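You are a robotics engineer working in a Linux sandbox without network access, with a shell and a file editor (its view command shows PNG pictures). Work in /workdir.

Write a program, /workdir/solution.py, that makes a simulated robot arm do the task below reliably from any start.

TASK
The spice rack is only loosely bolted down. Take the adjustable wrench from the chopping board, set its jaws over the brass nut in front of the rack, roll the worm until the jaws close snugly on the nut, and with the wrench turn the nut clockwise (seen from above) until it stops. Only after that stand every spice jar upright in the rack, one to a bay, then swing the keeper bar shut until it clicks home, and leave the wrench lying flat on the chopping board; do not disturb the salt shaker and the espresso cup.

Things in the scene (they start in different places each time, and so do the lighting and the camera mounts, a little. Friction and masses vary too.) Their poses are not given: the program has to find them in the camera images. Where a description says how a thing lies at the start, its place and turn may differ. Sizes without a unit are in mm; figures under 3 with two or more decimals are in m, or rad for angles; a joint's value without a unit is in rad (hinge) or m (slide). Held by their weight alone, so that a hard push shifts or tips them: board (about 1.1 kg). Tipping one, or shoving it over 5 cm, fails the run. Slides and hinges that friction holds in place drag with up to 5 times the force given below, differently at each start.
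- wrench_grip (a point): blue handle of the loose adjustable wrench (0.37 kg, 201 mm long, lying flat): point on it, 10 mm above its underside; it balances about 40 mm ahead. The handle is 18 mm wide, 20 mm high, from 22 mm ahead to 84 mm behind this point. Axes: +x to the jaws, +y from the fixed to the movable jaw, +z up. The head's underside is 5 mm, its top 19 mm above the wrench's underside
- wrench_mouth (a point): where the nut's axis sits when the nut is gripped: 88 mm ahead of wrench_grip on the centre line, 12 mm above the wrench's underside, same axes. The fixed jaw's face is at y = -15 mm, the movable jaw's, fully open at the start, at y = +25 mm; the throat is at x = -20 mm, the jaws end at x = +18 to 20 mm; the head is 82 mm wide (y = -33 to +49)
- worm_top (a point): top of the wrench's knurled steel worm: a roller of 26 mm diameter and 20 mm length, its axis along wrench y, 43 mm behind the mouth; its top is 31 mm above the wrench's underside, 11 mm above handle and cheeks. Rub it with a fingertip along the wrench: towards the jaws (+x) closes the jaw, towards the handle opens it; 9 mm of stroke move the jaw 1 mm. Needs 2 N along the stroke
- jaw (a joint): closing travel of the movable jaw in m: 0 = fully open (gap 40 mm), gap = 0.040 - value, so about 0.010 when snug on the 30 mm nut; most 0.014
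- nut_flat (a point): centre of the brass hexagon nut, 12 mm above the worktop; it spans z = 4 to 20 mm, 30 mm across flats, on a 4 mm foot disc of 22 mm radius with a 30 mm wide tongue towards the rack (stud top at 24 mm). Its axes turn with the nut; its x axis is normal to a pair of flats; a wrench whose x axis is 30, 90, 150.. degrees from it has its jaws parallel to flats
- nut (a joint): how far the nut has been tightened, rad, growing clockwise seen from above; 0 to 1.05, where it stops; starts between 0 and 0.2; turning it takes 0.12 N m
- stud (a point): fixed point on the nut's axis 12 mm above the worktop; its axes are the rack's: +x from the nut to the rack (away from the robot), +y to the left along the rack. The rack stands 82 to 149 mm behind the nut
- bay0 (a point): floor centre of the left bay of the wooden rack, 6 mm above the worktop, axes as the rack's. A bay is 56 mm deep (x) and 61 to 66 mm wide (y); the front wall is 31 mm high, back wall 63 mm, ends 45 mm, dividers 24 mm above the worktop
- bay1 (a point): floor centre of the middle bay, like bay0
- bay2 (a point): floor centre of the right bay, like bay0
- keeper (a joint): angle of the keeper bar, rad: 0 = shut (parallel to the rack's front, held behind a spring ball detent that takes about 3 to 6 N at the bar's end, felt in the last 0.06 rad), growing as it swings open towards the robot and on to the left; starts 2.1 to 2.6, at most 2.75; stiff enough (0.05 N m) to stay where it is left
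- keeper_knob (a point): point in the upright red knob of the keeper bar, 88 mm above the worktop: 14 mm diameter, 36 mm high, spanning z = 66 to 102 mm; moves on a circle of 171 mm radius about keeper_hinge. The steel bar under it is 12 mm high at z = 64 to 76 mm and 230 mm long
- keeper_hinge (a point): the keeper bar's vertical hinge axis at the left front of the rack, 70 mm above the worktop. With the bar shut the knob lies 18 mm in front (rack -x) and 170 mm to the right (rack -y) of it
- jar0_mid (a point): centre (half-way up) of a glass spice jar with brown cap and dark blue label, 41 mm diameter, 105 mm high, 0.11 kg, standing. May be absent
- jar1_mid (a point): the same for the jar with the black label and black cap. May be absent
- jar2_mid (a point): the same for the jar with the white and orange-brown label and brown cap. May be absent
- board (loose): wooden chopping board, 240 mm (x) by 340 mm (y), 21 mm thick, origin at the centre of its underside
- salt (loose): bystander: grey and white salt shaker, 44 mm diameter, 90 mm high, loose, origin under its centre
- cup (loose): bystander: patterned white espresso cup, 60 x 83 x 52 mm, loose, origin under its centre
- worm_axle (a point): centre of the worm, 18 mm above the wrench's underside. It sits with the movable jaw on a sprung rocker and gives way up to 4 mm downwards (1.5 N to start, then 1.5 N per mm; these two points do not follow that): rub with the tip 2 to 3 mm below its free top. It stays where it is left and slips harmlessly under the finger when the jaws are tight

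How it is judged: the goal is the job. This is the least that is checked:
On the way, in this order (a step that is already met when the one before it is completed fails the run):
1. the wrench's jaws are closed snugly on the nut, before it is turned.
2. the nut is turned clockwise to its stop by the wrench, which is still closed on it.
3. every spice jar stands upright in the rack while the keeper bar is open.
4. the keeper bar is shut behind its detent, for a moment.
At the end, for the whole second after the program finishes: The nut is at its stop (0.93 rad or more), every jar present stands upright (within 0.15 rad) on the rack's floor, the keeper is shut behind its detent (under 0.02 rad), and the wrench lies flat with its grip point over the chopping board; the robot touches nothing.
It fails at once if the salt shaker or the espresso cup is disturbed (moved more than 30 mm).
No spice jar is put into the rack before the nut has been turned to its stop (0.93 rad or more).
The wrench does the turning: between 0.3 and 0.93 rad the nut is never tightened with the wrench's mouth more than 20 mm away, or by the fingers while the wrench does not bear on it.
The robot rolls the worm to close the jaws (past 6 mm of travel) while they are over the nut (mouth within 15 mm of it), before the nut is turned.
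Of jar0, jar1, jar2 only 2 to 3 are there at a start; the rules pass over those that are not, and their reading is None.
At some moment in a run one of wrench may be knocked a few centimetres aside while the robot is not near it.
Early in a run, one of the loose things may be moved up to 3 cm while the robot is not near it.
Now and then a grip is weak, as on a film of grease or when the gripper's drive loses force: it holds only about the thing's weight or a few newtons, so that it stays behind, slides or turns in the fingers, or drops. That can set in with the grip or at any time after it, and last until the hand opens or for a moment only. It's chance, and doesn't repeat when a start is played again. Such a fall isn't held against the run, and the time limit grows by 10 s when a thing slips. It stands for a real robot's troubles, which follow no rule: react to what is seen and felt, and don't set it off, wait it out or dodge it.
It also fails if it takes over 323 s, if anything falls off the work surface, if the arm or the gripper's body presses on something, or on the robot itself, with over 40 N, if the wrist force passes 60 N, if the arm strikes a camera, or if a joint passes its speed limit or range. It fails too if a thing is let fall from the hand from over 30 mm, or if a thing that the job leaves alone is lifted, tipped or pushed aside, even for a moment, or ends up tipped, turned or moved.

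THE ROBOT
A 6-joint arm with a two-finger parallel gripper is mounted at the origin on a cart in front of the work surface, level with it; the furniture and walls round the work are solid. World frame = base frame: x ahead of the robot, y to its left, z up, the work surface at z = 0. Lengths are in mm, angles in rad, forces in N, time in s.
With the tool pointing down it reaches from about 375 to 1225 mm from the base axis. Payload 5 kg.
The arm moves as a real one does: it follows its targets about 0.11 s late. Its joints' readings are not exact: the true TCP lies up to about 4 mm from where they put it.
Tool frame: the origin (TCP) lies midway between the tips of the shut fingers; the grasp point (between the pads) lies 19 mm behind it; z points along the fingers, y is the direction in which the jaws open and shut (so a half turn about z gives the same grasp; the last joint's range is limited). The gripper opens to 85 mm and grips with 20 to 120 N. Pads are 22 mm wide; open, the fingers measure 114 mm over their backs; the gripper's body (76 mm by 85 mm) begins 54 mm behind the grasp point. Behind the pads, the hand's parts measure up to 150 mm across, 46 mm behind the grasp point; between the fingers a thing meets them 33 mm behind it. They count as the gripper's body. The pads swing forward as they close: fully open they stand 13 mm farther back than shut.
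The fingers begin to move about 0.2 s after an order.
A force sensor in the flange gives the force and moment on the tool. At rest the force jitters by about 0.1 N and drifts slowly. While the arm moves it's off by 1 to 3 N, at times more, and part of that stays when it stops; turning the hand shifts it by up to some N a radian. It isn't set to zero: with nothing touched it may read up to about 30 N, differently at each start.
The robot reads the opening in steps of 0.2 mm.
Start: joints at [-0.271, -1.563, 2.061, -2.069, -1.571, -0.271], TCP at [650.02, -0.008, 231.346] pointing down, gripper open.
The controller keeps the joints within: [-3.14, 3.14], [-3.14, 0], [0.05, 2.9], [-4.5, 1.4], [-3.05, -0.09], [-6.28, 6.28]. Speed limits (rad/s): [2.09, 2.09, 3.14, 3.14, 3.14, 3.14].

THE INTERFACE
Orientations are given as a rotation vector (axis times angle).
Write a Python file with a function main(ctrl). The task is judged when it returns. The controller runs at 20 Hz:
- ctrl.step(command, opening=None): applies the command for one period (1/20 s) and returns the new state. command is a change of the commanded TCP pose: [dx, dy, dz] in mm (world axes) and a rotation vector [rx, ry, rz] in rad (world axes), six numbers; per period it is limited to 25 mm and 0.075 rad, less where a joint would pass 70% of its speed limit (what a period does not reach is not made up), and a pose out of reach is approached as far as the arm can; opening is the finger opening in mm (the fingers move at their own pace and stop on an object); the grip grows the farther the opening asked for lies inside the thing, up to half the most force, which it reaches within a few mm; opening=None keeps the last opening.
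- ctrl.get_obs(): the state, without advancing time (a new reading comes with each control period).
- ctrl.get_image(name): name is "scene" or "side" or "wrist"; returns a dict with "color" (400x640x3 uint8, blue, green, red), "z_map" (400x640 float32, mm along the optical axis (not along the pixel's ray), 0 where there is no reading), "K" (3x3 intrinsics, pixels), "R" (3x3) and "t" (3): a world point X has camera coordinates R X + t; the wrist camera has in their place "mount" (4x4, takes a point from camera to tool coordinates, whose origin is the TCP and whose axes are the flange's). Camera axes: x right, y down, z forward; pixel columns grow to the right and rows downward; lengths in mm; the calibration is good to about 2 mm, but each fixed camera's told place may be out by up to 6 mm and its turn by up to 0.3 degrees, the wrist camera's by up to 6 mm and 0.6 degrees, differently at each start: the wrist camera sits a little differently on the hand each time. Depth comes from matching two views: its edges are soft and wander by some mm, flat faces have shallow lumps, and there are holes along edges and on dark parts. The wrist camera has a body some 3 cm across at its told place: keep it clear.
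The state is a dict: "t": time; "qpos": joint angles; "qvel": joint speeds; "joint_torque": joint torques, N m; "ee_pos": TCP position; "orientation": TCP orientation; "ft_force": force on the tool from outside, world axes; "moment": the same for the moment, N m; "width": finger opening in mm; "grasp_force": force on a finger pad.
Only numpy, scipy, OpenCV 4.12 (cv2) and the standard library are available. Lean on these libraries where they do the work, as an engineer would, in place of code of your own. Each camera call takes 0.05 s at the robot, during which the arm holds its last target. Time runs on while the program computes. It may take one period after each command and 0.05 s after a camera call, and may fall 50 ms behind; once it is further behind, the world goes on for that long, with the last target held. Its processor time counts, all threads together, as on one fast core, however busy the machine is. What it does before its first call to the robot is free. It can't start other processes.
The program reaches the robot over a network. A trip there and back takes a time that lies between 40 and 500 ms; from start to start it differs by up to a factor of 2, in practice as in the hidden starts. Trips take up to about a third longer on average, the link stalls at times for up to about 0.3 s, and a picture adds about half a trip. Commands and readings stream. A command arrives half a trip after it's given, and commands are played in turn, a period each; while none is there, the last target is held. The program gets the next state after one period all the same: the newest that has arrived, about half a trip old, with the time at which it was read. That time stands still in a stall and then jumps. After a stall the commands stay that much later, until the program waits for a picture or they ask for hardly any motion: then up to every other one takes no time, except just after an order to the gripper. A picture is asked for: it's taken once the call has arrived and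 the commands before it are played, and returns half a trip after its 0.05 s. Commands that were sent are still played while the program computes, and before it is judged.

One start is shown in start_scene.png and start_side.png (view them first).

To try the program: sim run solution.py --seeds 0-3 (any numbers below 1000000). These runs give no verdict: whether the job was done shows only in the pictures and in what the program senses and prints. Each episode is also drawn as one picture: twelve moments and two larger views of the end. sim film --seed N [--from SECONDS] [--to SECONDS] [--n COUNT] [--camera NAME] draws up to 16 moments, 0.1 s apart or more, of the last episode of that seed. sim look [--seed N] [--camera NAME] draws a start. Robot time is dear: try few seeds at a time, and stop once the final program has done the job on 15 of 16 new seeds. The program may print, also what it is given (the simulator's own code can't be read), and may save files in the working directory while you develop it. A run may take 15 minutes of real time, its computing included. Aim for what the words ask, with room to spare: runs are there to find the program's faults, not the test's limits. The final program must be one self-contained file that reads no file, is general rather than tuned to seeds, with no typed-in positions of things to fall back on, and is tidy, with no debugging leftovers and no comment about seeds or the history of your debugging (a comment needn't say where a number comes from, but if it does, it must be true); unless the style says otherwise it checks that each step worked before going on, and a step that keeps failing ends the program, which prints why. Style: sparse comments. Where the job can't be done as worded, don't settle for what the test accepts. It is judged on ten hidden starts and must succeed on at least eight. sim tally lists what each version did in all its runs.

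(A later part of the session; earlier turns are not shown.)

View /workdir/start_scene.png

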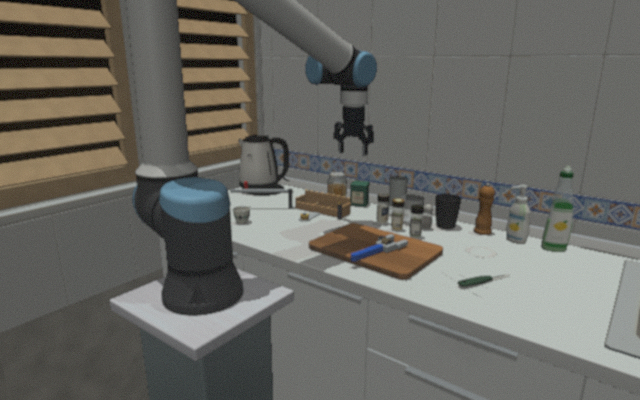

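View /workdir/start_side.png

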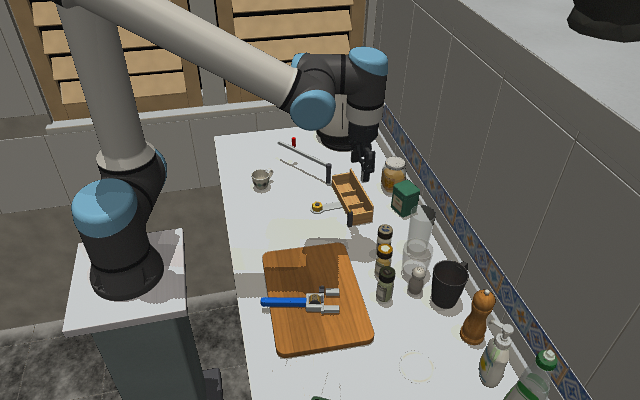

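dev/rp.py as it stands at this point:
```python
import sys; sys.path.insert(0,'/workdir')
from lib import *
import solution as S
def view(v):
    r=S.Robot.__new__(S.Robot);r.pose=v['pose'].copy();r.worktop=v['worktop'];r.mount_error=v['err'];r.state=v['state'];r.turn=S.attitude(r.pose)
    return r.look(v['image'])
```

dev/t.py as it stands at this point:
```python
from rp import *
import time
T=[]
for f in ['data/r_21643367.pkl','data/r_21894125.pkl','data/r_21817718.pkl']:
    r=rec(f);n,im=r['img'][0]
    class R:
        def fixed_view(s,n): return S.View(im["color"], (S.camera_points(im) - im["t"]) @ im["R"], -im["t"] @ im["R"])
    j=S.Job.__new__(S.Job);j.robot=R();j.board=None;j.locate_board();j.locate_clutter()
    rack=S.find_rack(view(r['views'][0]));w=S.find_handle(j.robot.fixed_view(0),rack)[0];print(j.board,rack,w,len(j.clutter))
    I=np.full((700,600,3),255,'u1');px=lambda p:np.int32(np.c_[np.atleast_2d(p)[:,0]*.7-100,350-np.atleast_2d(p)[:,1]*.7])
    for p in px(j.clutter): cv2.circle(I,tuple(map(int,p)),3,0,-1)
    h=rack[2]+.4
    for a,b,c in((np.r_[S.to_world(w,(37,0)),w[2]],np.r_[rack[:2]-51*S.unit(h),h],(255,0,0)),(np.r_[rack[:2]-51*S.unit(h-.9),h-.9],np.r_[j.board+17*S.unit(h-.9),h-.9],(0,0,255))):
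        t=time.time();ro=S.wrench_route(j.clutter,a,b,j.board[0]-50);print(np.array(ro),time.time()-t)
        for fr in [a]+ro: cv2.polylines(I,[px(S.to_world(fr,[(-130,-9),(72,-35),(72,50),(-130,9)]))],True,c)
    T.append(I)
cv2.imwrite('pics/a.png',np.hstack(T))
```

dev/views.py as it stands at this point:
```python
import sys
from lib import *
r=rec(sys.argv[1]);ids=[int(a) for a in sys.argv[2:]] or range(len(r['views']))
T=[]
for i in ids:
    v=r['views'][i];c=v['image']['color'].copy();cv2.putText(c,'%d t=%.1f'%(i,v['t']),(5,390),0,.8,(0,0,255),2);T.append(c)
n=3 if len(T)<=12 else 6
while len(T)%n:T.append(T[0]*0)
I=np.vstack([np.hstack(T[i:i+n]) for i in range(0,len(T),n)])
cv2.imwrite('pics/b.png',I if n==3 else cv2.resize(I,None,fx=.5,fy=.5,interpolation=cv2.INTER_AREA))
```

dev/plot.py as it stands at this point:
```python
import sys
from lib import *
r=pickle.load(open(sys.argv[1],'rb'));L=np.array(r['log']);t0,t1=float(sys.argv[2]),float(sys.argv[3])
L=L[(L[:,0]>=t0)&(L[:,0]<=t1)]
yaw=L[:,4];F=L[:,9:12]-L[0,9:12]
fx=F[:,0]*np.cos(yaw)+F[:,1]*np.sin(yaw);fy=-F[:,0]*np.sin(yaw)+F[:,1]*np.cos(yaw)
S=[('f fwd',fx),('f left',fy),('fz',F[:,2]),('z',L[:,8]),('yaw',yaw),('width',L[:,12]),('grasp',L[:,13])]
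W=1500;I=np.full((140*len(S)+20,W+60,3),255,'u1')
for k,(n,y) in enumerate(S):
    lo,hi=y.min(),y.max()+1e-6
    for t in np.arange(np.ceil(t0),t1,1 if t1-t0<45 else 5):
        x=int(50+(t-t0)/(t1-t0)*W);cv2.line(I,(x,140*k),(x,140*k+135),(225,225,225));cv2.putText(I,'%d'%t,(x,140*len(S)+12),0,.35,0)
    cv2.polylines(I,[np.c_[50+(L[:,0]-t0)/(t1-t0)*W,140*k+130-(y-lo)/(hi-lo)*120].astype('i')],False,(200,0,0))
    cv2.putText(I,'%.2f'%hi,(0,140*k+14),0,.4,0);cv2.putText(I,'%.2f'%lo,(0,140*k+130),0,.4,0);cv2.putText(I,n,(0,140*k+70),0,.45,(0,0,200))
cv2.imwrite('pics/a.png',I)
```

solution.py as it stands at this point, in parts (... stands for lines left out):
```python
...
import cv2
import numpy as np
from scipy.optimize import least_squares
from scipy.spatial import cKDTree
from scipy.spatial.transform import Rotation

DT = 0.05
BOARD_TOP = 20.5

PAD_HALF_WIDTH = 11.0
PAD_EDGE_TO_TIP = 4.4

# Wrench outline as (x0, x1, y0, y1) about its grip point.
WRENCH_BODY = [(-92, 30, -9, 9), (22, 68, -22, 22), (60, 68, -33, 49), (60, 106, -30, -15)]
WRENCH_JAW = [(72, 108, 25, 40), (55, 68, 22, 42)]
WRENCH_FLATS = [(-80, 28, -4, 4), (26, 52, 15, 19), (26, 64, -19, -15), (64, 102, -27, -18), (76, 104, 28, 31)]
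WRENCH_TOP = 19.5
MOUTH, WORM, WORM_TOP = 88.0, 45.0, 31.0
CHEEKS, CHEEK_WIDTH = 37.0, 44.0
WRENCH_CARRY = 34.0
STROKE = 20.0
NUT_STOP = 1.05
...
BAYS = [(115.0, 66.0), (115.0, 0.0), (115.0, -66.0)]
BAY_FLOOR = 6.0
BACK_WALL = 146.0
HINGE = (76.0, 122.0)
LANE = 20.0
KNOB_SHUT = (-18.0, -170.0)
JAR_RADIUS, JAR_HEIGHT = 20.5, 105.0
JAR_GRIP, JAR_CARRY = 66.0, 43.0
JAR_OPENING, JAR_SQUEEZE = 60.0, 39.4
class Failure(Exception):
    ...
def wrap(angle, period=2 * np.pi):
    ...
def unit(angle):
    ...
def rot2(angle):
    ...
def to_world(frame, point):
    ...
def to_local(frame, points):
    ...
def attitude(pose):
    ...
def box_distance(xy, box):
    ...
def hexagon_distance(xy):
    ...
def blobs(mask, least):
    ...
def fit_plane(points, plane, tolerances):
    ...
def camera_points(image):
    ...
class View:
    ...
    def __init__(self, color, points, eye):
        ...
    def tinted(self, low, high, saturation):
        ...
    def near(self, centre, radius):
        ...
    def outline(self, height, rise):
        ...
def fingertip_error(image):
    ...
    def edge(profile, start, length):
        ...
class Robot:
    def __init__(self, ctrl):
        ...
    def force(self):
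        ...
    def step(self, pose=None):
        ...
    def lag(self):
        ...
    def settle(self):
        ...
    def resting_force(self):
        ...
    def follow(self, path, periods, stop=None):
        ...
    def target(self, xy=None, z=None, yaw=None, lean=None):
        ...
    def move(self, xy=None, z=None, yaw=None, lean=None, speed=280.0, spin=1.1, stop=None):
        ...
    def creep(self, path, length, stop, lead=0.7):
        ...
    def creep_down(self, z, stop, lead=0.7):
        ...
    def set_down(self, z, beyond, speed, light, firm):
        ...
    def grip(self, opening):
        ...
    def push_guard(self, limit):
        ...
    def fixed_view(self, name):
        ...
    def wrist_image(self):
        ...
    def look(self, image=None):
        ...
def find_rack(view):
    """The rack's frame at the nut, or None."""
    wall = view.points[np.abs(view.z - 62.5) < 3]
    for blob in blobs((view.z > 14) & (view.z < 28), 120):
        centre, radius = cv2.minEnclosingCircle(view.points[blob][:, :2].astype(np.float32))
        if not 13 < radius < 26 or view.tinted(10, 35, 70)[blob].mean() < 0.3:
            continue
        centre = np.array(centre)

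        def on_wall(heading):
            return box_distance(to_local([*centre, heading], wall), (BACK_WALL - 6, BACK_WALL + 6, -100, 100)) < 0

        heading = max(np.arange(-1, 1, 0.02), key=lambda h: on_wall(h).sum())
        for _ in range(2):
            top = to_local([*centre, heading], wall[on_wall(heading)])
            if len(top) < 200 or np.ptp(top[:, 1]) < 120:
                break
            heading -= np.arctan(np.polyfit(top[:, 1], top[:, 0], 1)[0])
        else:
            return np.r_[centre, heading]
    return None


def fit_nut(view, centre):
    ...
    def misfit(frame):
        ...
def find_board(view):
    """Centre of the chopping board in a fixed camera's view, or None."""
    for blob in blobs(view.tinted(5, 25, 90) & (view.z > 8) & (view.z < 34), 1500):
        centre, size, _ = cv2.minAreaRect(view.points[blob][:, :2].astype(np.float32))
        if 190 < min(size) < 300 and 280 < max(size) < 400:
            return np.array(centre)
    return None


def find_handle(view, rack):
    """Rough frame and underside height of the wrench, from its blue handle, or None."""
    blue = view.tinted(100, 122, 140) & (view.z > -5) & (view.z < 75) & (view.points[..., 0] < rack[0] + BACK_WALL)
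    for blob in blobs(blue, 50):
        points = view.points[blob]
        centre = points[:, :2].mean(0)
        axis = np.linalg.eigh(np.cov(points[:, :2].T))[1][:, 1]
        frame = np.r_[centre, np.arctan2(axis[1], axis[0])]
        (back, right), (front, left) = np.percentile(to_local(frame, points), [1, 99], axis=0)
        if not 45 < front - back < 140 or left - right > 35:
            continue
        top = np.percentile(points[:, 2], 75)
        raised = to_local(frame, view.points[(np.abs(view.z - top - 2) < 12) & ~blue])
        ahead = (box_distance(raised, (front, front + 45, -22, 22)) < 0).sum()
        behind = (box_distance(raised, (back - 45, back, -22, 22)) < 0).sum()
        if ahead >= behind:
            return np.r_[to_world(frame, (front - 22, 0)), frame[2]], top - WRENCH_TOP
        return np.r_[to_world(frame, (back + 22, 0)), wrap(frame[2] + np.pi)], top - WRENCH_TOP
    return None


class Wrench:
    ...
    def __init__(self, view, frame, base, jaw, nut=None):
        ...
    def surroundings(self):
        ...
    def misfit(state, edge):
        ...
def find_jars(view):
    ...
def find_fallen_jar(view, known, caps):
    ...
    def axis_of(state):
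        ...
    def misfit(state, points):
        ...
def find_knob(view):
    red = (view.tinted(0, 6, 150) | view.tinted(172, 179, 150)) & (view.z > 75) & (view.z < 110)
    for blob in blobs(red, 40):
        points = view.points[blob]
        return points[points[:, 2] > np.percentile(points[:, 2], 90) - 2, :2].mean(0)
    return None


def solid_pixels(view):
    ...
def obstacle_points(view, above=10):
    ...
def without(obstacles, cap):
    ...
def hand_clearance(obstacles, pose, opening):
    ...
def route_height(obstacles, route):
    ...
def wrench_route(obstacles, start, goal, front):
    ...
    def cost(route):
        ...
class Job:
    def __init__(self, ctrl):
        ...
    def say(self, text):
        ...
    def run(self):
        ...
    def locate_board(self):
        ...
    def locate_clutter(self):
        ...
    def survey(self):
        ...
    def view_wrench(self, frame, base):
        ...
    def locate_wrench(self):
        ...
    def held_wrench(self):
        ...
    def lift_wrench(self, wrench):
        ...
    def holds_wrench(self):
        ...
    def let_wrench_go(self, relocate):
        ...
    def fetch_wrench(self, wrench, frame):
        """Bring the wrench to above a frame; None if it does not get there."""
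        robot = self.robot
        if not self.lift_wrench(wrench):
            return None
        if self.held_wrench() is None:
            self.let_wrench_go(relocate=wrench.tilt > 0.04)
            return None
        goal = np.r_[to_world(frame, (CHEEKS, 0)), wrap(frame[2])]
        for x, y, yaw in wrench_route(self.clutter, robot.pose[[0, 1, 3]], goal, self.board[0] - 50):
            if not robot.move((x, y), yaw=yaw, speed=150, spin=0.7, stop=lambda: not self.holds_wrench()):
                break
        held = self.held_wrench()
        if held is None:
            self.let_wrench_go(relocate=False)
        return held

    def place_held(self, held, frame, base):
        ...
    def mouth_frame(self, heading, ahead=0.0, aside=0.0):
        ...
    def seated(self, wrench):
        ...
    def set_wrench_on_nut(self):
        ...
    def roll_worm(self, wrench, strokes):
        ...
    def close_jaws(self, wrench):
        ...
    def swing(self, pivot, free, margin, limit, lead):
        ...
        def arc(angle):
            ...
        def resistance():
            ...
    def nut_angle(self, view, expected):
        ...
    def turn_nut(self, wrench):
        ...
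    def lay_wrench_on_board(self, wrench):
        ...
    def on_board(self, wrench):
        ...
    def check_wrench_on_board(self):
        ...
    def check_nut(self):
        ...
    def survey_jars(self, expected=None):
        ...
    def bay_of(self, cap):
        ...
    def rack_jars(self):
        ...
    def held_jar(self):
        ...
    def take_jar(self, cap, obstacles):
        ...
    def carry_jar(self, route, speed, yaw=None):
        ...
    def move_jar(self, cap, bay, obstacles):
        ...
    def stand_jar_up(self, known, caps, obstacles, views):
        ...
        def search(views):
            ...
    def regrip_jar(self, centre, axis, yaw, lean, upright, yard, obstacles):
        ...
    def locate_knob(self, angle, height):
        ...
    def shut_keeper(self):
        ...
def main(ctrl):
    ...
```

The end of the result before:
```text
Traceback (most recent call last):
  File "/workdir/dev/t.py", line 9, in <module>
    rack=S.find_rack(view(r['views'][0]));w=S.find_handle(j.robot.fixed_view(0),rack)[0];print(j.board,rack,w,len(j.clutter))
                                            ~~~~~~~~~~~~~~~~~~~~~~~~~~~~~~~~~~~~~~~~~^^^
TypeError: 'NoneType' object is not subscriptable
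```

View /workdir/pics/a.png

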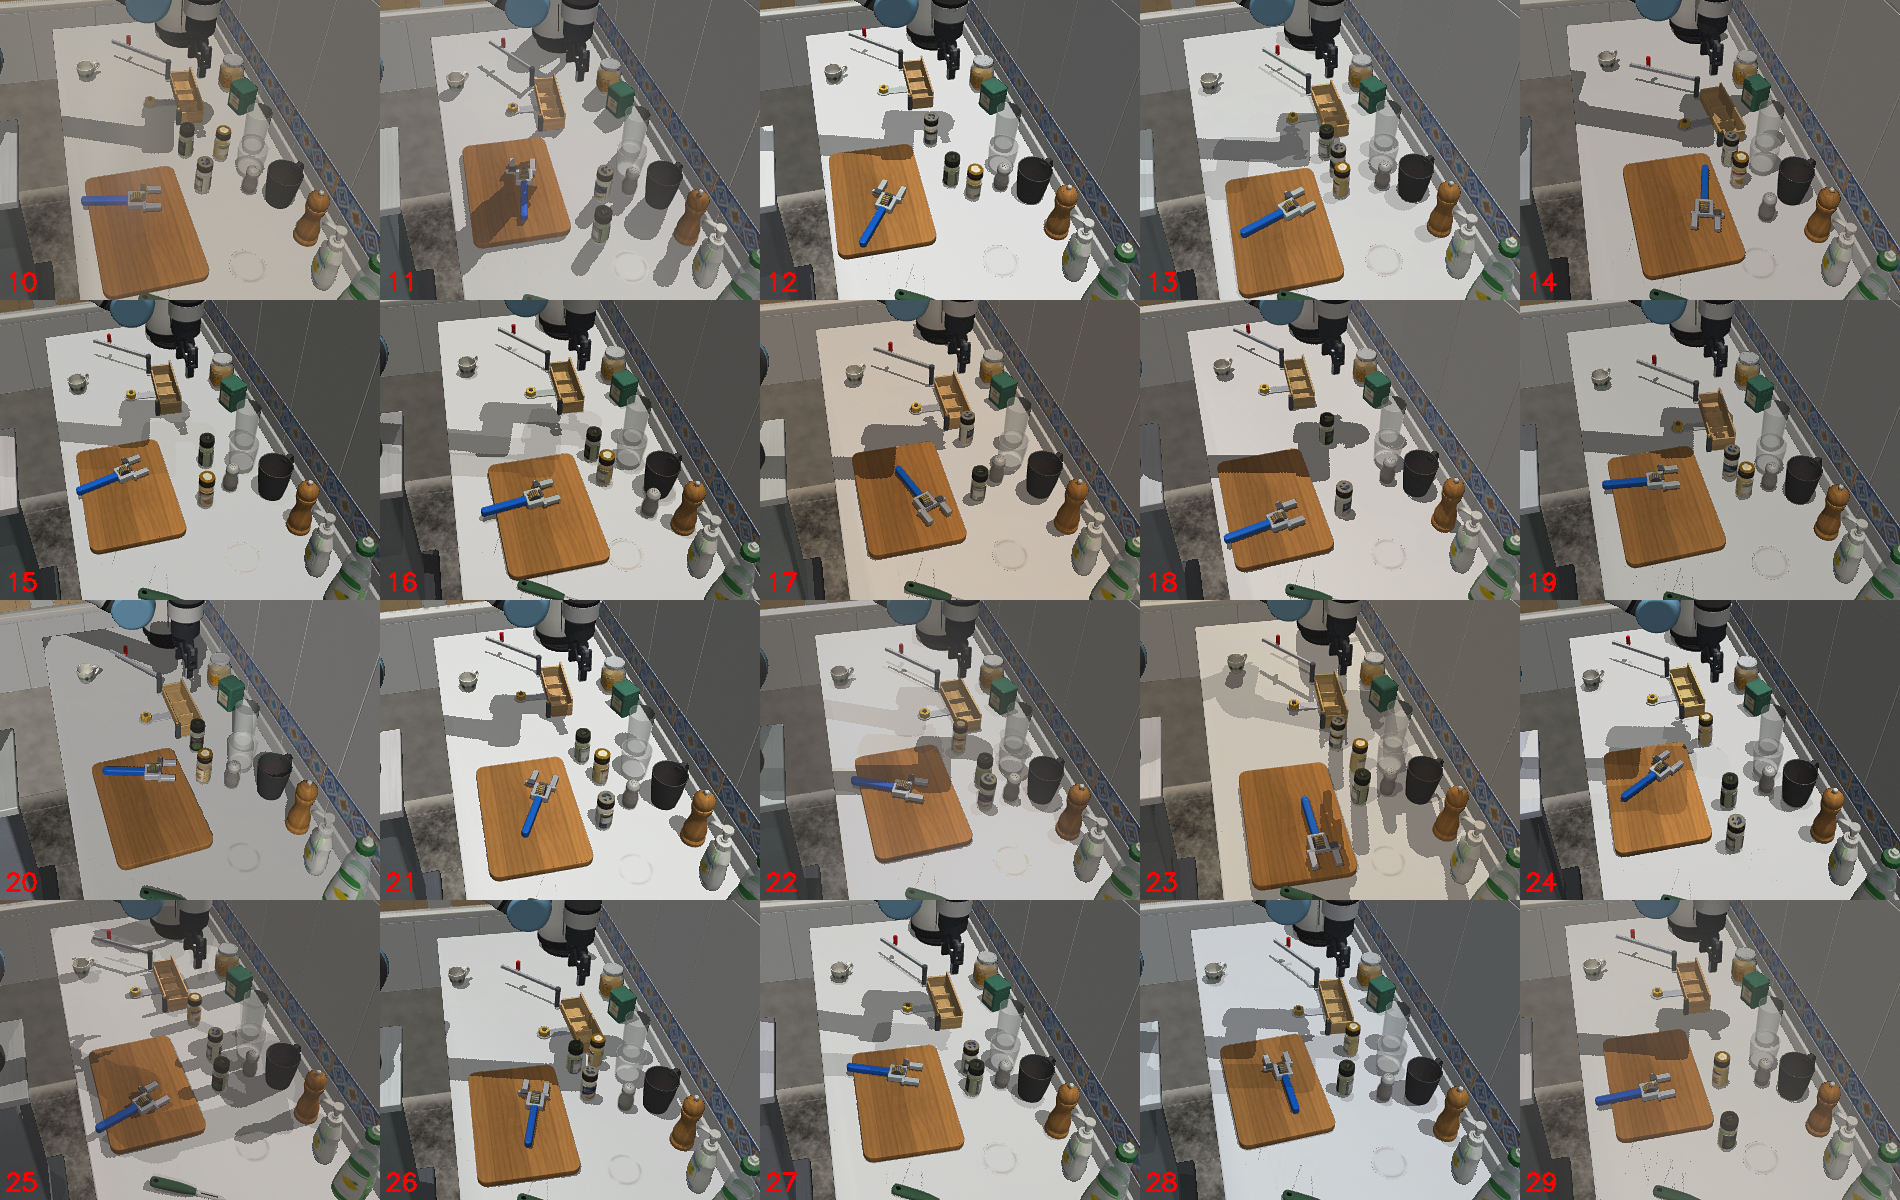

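```bash
cd /workdir; cat > dev/t2.py <<'E'
from rp import *
for f in sorted(glob.glob('data/r_21[6-9]*.pkl')):
  r=pickle.load(open(f,'rb'))
  for n,im in r['img']:
    v=S.View(im["color"], (S.camera_points(im) - im["t"]) @ im["R"], -im["t"] @ im["R"])
    blue=v.tinted(100,122,140)&(v.z>-5)&(v.z<75)&(v.points[...,0]<700)
    for b in S.blobs(blue,20)[:2]:
        p=v.points[b];print(f,n,len(p),p.mean(0),np.ptp(p,axis=0),np.percentile(v.saturation[b],[10,50]),S.find_handle(v,[550,0,0]))
E
python3 dev/t2.py
```

```text
data/r_21643367.pkl side 66 [ 454.62 -269.8    44.18] [19.2  35.87 19.16] [157. 170.] None
data/r_21643367.pkl side 209 [ 462.9  -228.36   40.79] [ 33.82 111.05  25.47] [158.8 166. ] (array([ 469.02, -197.36,    1.38]), np.float64(25.05425953668847))
data/r_21817718.pkl side 356 [ 378.76 -310.85   37.72] [ 75.81 101.87  25.72] [205. 226.] (array([ 400.32, -279.48,    0.97]), np.float64(21.51300184193674))
data/r_21817718.pkl side 356 [ 378.57 -311.63   38.67] [76.31 99.72 22.21] [204. 226.] (array([ 400.48, -281.09,    0.95]), np.float64(22.297356815468937))
data/r_21884961.pkl side 13 [ 352.48 -217.93   41.98] [17.19 13.79  4.48] [141. 142.] None
data/r_21894125.pkl side 411 [ 402.28 -304.19   36.75] [110.23  60.01  29.83] [204. 218.] (array([ 436.16, -291.68,    0.35]), np.float64(20.788395569248117))
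data/r_21894125.pkl side 423 [ 402.98 -304.22   37.52] [110.81  57.88  24.54] [204. 217.] (array([ 436.95, -292.77,    0.33]), np.float64(21.71591126254954))
```

```bash
cd /workdir; sed -i 's/view.tinted(100, 122, 140)/view.tinted(100, 125, 85)/; s/view.tinted(0, 6, 150) | view.tinted(172, 179, 150)/view.tinted(0, 6, 100) | view.tinted(172, 179, 100)/; s/view.tinted(5, 25, 90)/view.tinted(5, 28, 60)/; s/view.tinted(10, 35, 70)/view.tinted(10, 35, 50)/' solution.py; sed -i 's/100,122,140/100,125,85/' dev/t2.py; python3 dev/t2.py; python3 dev/t.py
```

View /workdir/pics/a.png

```text
data/r_21643367.pkl side 250 [ 461.69 -236.29   40.02] [ 37.17 117.2   29.87] [118. 124.] (array([ 469.56, -196.8 ,    1.37]), np.float64(24.869412940358586))
data/r_21643367.pkl side 274 [ 462.87 -233.71   40.33] [ 37.65 119.96  25.81] [114.  165.5] (array([ 470.66, -195.77,    1.37]), np.float64(24.804546063557872))
data/r_21817718.pkl side 373 [ 378.81 -311.1    37.48] [ 76.29 103.57  25.72] [190.6 226. ] (array([ 400.56, -279.32,    0.97]), np.float64(21.3871844520095))
data/r_21817718.pkl side 372 [ 378.72 -311.76   38.38] [ 76.77 100.35  22.21] [189.1 226. ] (array([ 400.57, -281.08,    0.95]), np.float64(22.23430455934563))
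data/r_21884961.pkl side 333 [ 361.64 -217.45   36.92] [115.05  39.56  24.65] [ 93. 123.] (array([ 398.53, -220.31,   -0.08]), np.float64(21.481460346362617))
data/r_21884961.pkl side 326 [ 361.35 -217.88   37.56] [113.15  44.19  22.75] [ 93. 121.] (array([ 398.38, -223.69,   -0.16]), np.float64(21.471599033229452))
data/r_21894125.pkl side 427 [ 403.02 -304.11   36.6 ] [111.61  60.13  29.83] [202. 217.] (array([ 437.69, -291.28,    0.35]), np.float64(20.69925840137965))
data/r_21894125.pkl side 439 [ 403.83 -304.09   37.33] [111.41  58.57  24.54] [202. 217.] (array([ 437.8 , -292.58,    0.33]), np.float64(21.614714761629465))
[ 447.69 -158.95] [511.19 156.97  -0.1 ] [ 469.56 -196.8     1.37] 686
[[427.69  -9.27   0.3 ]
 [462.44 141.99   0.3 ]] 0.04947209358215332
[[ 427.69    8.63   -0.6 ]
 [ 461.7  -168.57   -0.6 ]] 0.04831051826477051
[ 447.94 -301.71] [580.85  82.53  -0.03] [ 437.69 -291.28    0.35] 685
[[ 472.39 -107.17    0.37]
 [ 533.29   64.11    0.37]] 0.051991939544677734
[[ 462.61 -100.99   -0.53]
 [ 462.61 -310.31   -0.53]] 0.0577387809753418
[ 413.13 -197.63] [515.53 244.47  -0.07] [ 400.56 -279.32    0.97] 656
[[393.13 -10.41   0.33]
 [467.27 227.98   0.33]] 0.04868936538696289
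[[ 427.43   32.61   -0.57]
 [ 427.43 -206.81   -0.57]] 0.05881309509277344
```

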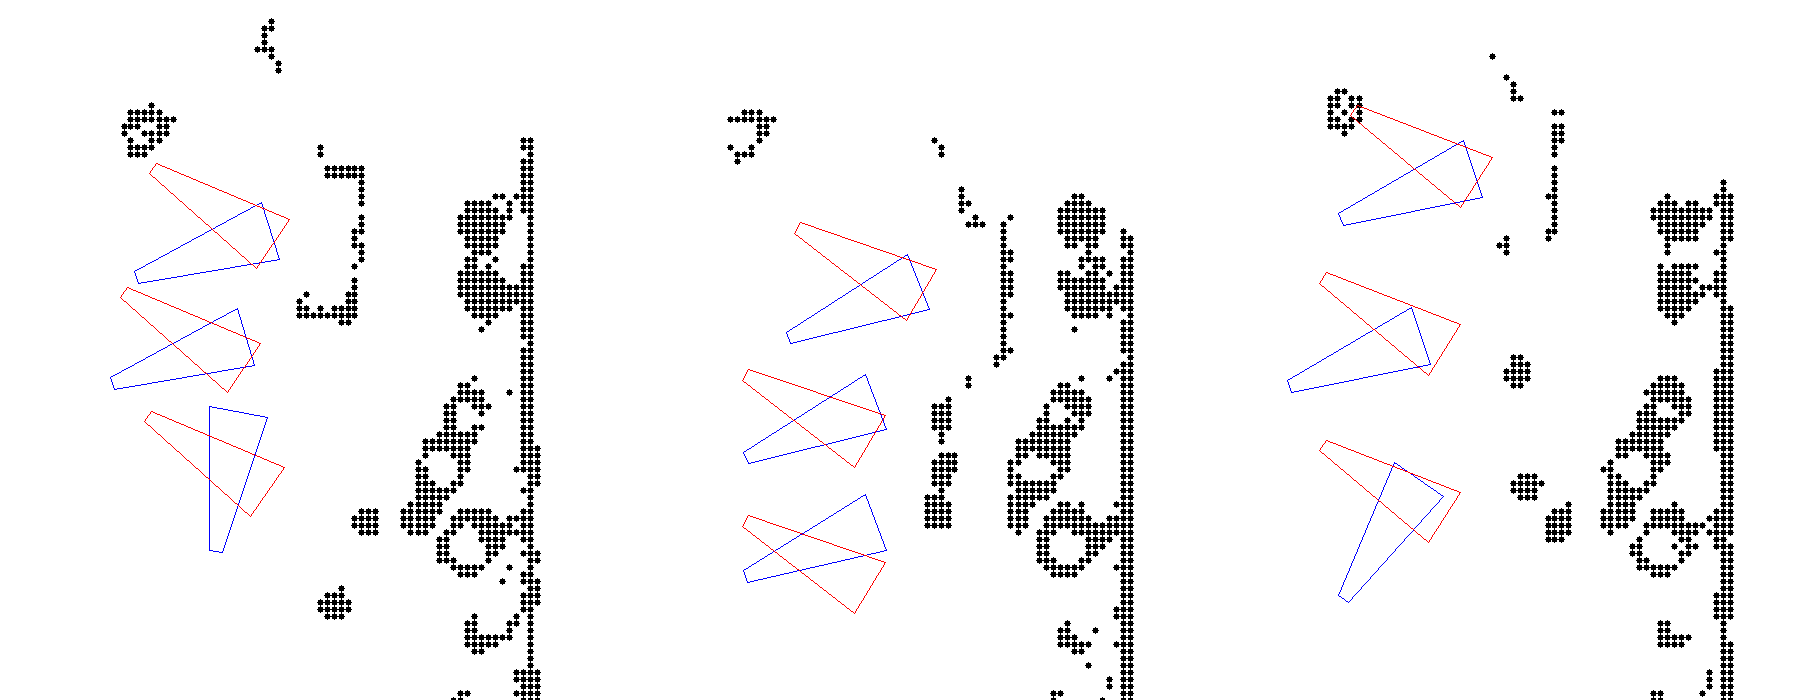

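```bash
cd /workdir; sim film --seed 12 --from 44 --to 64 --n 12 --camera side; python3 dev/views.py data/r_21817718.pkl 0 8 9 10 11 13; python3 dev/plot.py data/r_21817718.pkl 43 64
```

View /workdir/pics/b.png

```text
picture: /workdir/pics/part_3_12.png
```

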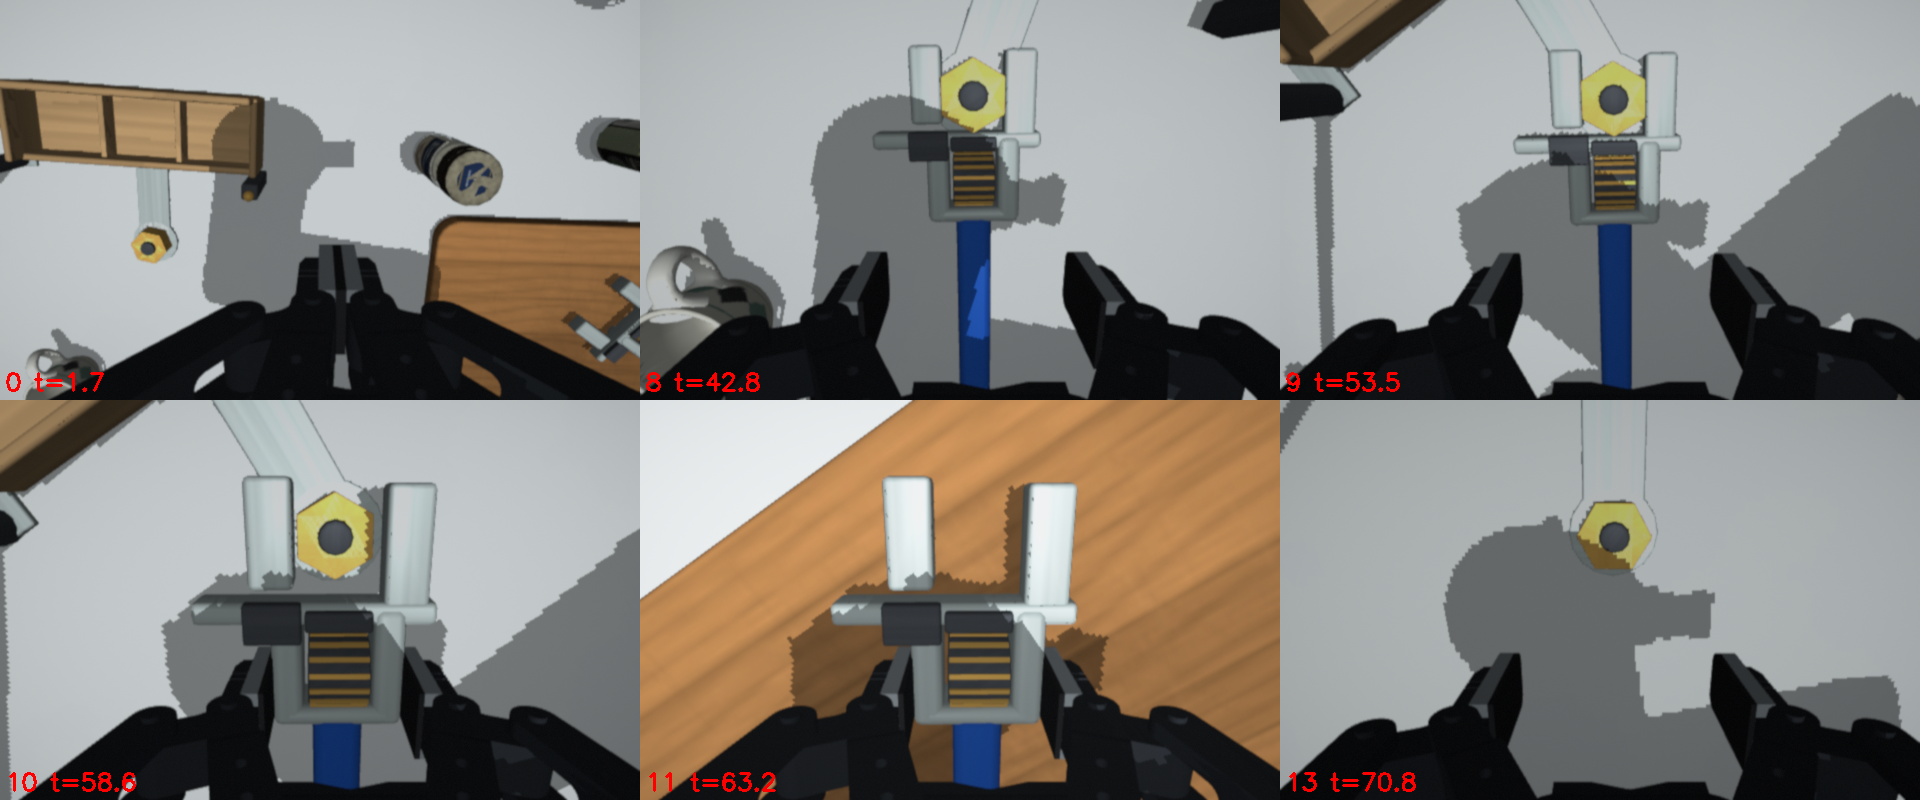

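View /workdir/pics/part_3_12.png

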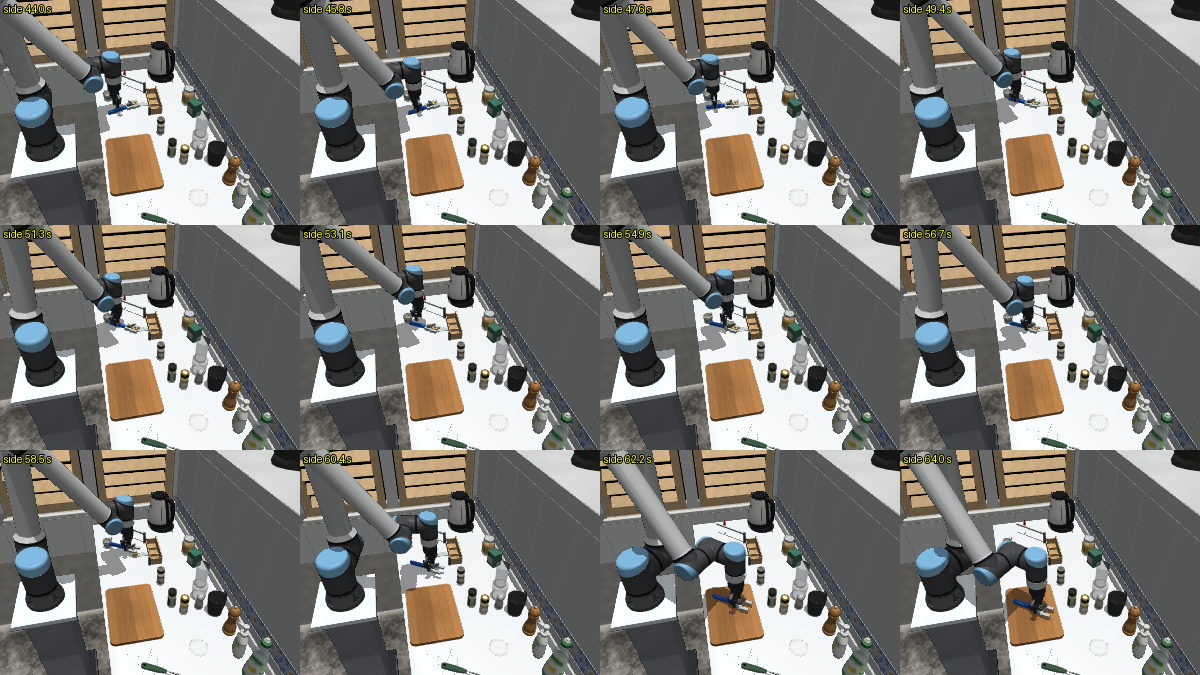

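```bash
cd /workdir; python3 - <<'E'
s=open('solution.py').read()
def rep(a,b):
    global s
    assert s.count(a)==1,(s.count(a),a);s=s.replace(a,b)
rep("self.board[0] - 50):","max(self.board[0] - 50, NEAREST)):")
rep("BOARD_TOP = 20.5\n","BOARD_TOP = 20.5\nNEAREST = 410.0\n")
open('solution.py','w').write(s)
E
cat > dev/x_stat.py <<'E'

def main(ctrl):
    j=Job(ctrl);r=j.robot;r.opening=85
    r.move([480,150],270,speed=400);v=r.look();rack=find_rack(v)
    if rack is None:
        r.move([580,150],270,speed=400);rack=find_rack(r.look())
    r.move(to_world(rack,(-100,0)),270);v=r.look()
    ob=obstacle_points(v);ob=ob[np.linalg.norm(ob[:,:2]-rack[:2],axis=1)>60]
    hs=np.arange(-0.7,1.75,0.1)
    c=[box_distance(to_local(np.r_[rack[:2]-88*unit(h+rack[2]),h+rack[2]],ob),(-93,22,-9,9)).min() for h in hs]
    print('R',rack.round(2),' '.join('%3d'%x for x in c))
E
cat solution.py dev/x_stat.py > dev/cur.py; time sim run dev/cur.py --seeds 10-49 | grep -E '^ *R |Error|stopped' | cat -n
```

```text
     1	    R [ 5.5799e+02  1.5883e+02 -7.0000e-02]  41  41  45  55  52  44  36  27  18   7  -4  -8   0  10  19  29  38  46  54  61  67  74  66  52  41
     2	    R [ 5.0726e+02  1.5480e+02 -1.0000e-01]  11  11  16  28  43  60  78  96 113 121 103  85  68  51  38  26  13   2  -5  -8  -8  -8  -8  -8  -8
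     3	    R [ 5.1673e+02  2.4389e+02 -7.0000e-02]  -8  -8  -8  -8   0  16  34  50  65  79  92 104 114 123 131 137 134 123 114 107 102  98  96  96  96
     4	seed 13: stopped at 2.94 s: the program stopped with an error, or used up its computing time (2.94 s, 0.08 s of it while the program computed)
     5	    TypeError: 'NoneType' object is not subscriptable
     6	seed 14: stopped at 3.03 s: the program stopped with an error, or used up its computing time (3.03 s, 0.05 s of it while the program computed)
     7	    TypeError: 'NoneType' object is not subscriptable
     8	    R [ 5.3405e+02  2.1522e+02 -1.0000e-01]   5  -8  -8  -8  -8  -8   6  24  16   6  -4  -8   0   8  17  26  34  42  49  56  57  53  49  49  49
     9	    R [ 5.5363e+02  1.6196e+02 -4.0000e-02]  29  29  31  39  52  51  41  31  20   9  -2  -6   4  15  25  36  45  55  63  71  78  85  92  98 105
    10	    R [ 5.6406e+02  1.0366e+02 -3.0000e-02]  43  50  62  66  58  49  40  31  21  11   0  -8   1  12  22  30  19   8   0  -5  -8  -8  -8  -8  -3
    11	    R [ 4.9801e+02  2.2170e+02 -9.0000e-02]  -8  -8  -5  11  27  43  58  70  82  93 103 111 118 124 131 137 144 145 135 126 120 115 114 114 117
    12	    R [ 5.639e+02  3.786e+01 -1.000e-01]  80  73  67  60  53  45  37  28  19   8  -2  -8   0  -1  -8  -8  -8  -8  -8  -8  -8  -8  -8  -8  -8
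    13	    R [558.11  84.57   0.  ]  95 108 123 139 157 158 151 145 132 115  97  79  63  48  33  21   9   0  -7  -8  -8  -8  -8  -8  -8
    14	    R [ 5.3858e+02  2.1494e+02 -9.0000e-02]  -8  -8  -8  -8  -8   5  23  40  55  70  83  96 108 118 126 134 140 142 133 126 121 117 117 117 121
    15	seed 22: stopped at 2.78 s: the program stopped with an error, or used up its computing time (2.78 s, 0.07 s of it while the program computed)
    16	    TypeError: 'NoneType' object is not subscriptable
    17	    R [ 5.6084e+02  1.2339e+02 -9.0000e-02]  64  74  87 102 118 135 153 171 187 201 205 188 172 156 142 128 116 106  97  90  84  80  76  76  76
    18	    R [528.4  205.77   0.  ]  12  12  15  25  39  43  35  27  16   6  -4  -8  -4   5  14  23  31  40  47  44  39  37  36  36  37
    19	    R [ 5.1772e+02  1.7879e+02 -3.0000e-02]   5  12  26  42  53  45  36  28  17   6  -5  -8   1  10  20  29  38  46  54  54  49  45  42  42  42
    20	seed 26: stopped at 2.74 s: the program stopped with an error, or used up its computing time (2.74 s, 0.14 s of it while the program computed)
    21	    TypeError: 'NoneType' object is not subscriptable
    22	    R [ 5.6097e+02  1.0434e+02 -4.0000e-02]  20  10   0  -8  -4   7  18  29  39  47  55  62  69  70  56  42  33  23  13   8   3  -1  -1  -3  -2
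    23	seed 28: stopped at 2.94 s: the program stopped with an error, or used up its computing time (2.94 s)
    24	    TypeError: 'NoneType' object is not subscriptable
    25	    R [ 5.4396e+02  1.7543e+02 -4.0000e-02]  29  28  29  35  47  63  80  97 115 132 127 110  94  79  65  51  41  30  22  15   9   6   3   3   2
    26	seed 30: stopped at 3.02 s: the program stopped with an error, or used up its computing time (3.02 s, 0.07 s of it while the program computed)
    27	    TypeError: 'NoneType' object is not subscriptable
    28	    R [ 5.5263e+02  1.5541e+02 -1.0000e-02]  17   8  -1  -8  -3   7  18  28  37  45  53  60  66  73  80  86  74  67  57  51  47  44  43  43  44
    29	    R [ 5.1888e+02  2.2361e+02 -5.0000e-02]   4   4   9  22  38  55  73  91 108 123 136 130 112  96  80  67  55  44  36  27  21  18  16  16  15
    30	    R [ 5.4658e+02  1.8927e+02 -6.0000e-02]  -8  -8  -8  -7   7  18  27  32  24  15   6  -2  -8   0   9  18  27  35  43  51  57  64  68  66  66
    31	    R [4.6801e+02 1.9570e+01 2.0000e-02]  83  76  69  63  55  47  38  29  18   6  -5  -8   1  11  21  19   7   0  -6  -8  -8  -8  -8  -8  -8
    32	    R [5.5779e+02 1.7953e+02 9.0000e-02]  63  64  71  82  96 111 128 146 163 180 186 191 178 163 148 135 126 118 111 105 100  99  99 100 104
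    33	    R [ 5.4667e+02  1.8584e+02 -2.0000e-02]  -8  -8  -8  -8  -1   9  20  31  40  49  57  65  71  78  70  57  46  35  26  20  14   9   8   4   4
    34	    R [5.4753e+02 2.1252e+02 3.0000e-02]  -8  -8  -8  -8   0  18  36  30  20   8  -2  -8   0  11  21  30  40  49  57  64  70  68  68  70  77
    35	    R [5.5204e+02 9.3540e+01 2.0000e-02] 103 110 121 134 149 160 158 148 130 113  95  79  64  49  36  23  12   4  -3  -7  -8  -8  -8  -8   1
    36	    R [ 4.9939e+02  1.4791e+02 -4.0000e-02]  -8   0   0  -8  -1   9  20  30  40  48  56  63  70  77  63  51  38  29  21  14   9   5   4   4   5
    37	seed 40: stopped at 2.99 s: the program stopped with an error, or used up its computing time (2.99 s, 0.17 s of it while the program computed)
    38	    TypeError: 'NoneType' object is not subscriptable
    39	    R [5.2443e+02 1.0541e+02 6.0000e-02]  45  55  68  84 101 118 136 153 165 148 131 115  99  85  71  60  49  40  34  28  25  23  22  23  27
    40	    R [5.2851e+02 1.7502e+02 4.0000e-02]  13  14  25  40  56  48  39  29  18   6  -4  -8   0  10  20  30  32  21  14   8   4   2   1   1   8
    41	    R [5.5031e+02 5.9400e+01 6.0000e-02] 108 126 133 140 146 153 159 165 149 133 116 100  85  71  59  47  36  29  22  17  14  14  18  28  44
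    42	    R [5.3768e+02 1.2873e+02 9.0000e-02]  20  34  52  63  55  47  38  27  16   4  -7  -8   1  11  21  19   9   1  -2  -7  -8  -8  -8  -8  -8
    43	    R [5.4118e+02 1.1546e+02 6.0000e-02]  53  59  70  85 101 118 121 108  90  72  56  40  25  13   0  -8  -8  -8  -8  -8  -8  -8  -8  -8  -6
    44	    R [5.485e+02 1.803e+02 3.000e-02]  12   3   2   5  17  34  51  69  86 102 117 104  88  73  61  48  37  27  20  14   9   4   4   4  10
    45	    R [ 5.3183e+02  1.3424e+02 -8.0000e-02]  73  74  67  61  54  46  38  30  21  11   0  -8  -2   6  16  25  32  21  12   3  -1  -5  -8  -8  -8
    46	    R [4.9372e+02 1.0538e+02 3.0000e-02]   6  -3  -6   2  12  21  30  28  18   8  -2  -8  -5   4  12   0  -6  -8  -8  -8  -8  -8  -8  -8  -8
    47	seed 49: stopped at 2.66 s: the program stopped with an error, or used up its computing time (2.66 s, 0.06 s of it while the program computed)
    48	    TypeError: 'NoneType' object is not subscriptable

real	3m42.853s
user	0m0.044s
sys	0m0.012s
```

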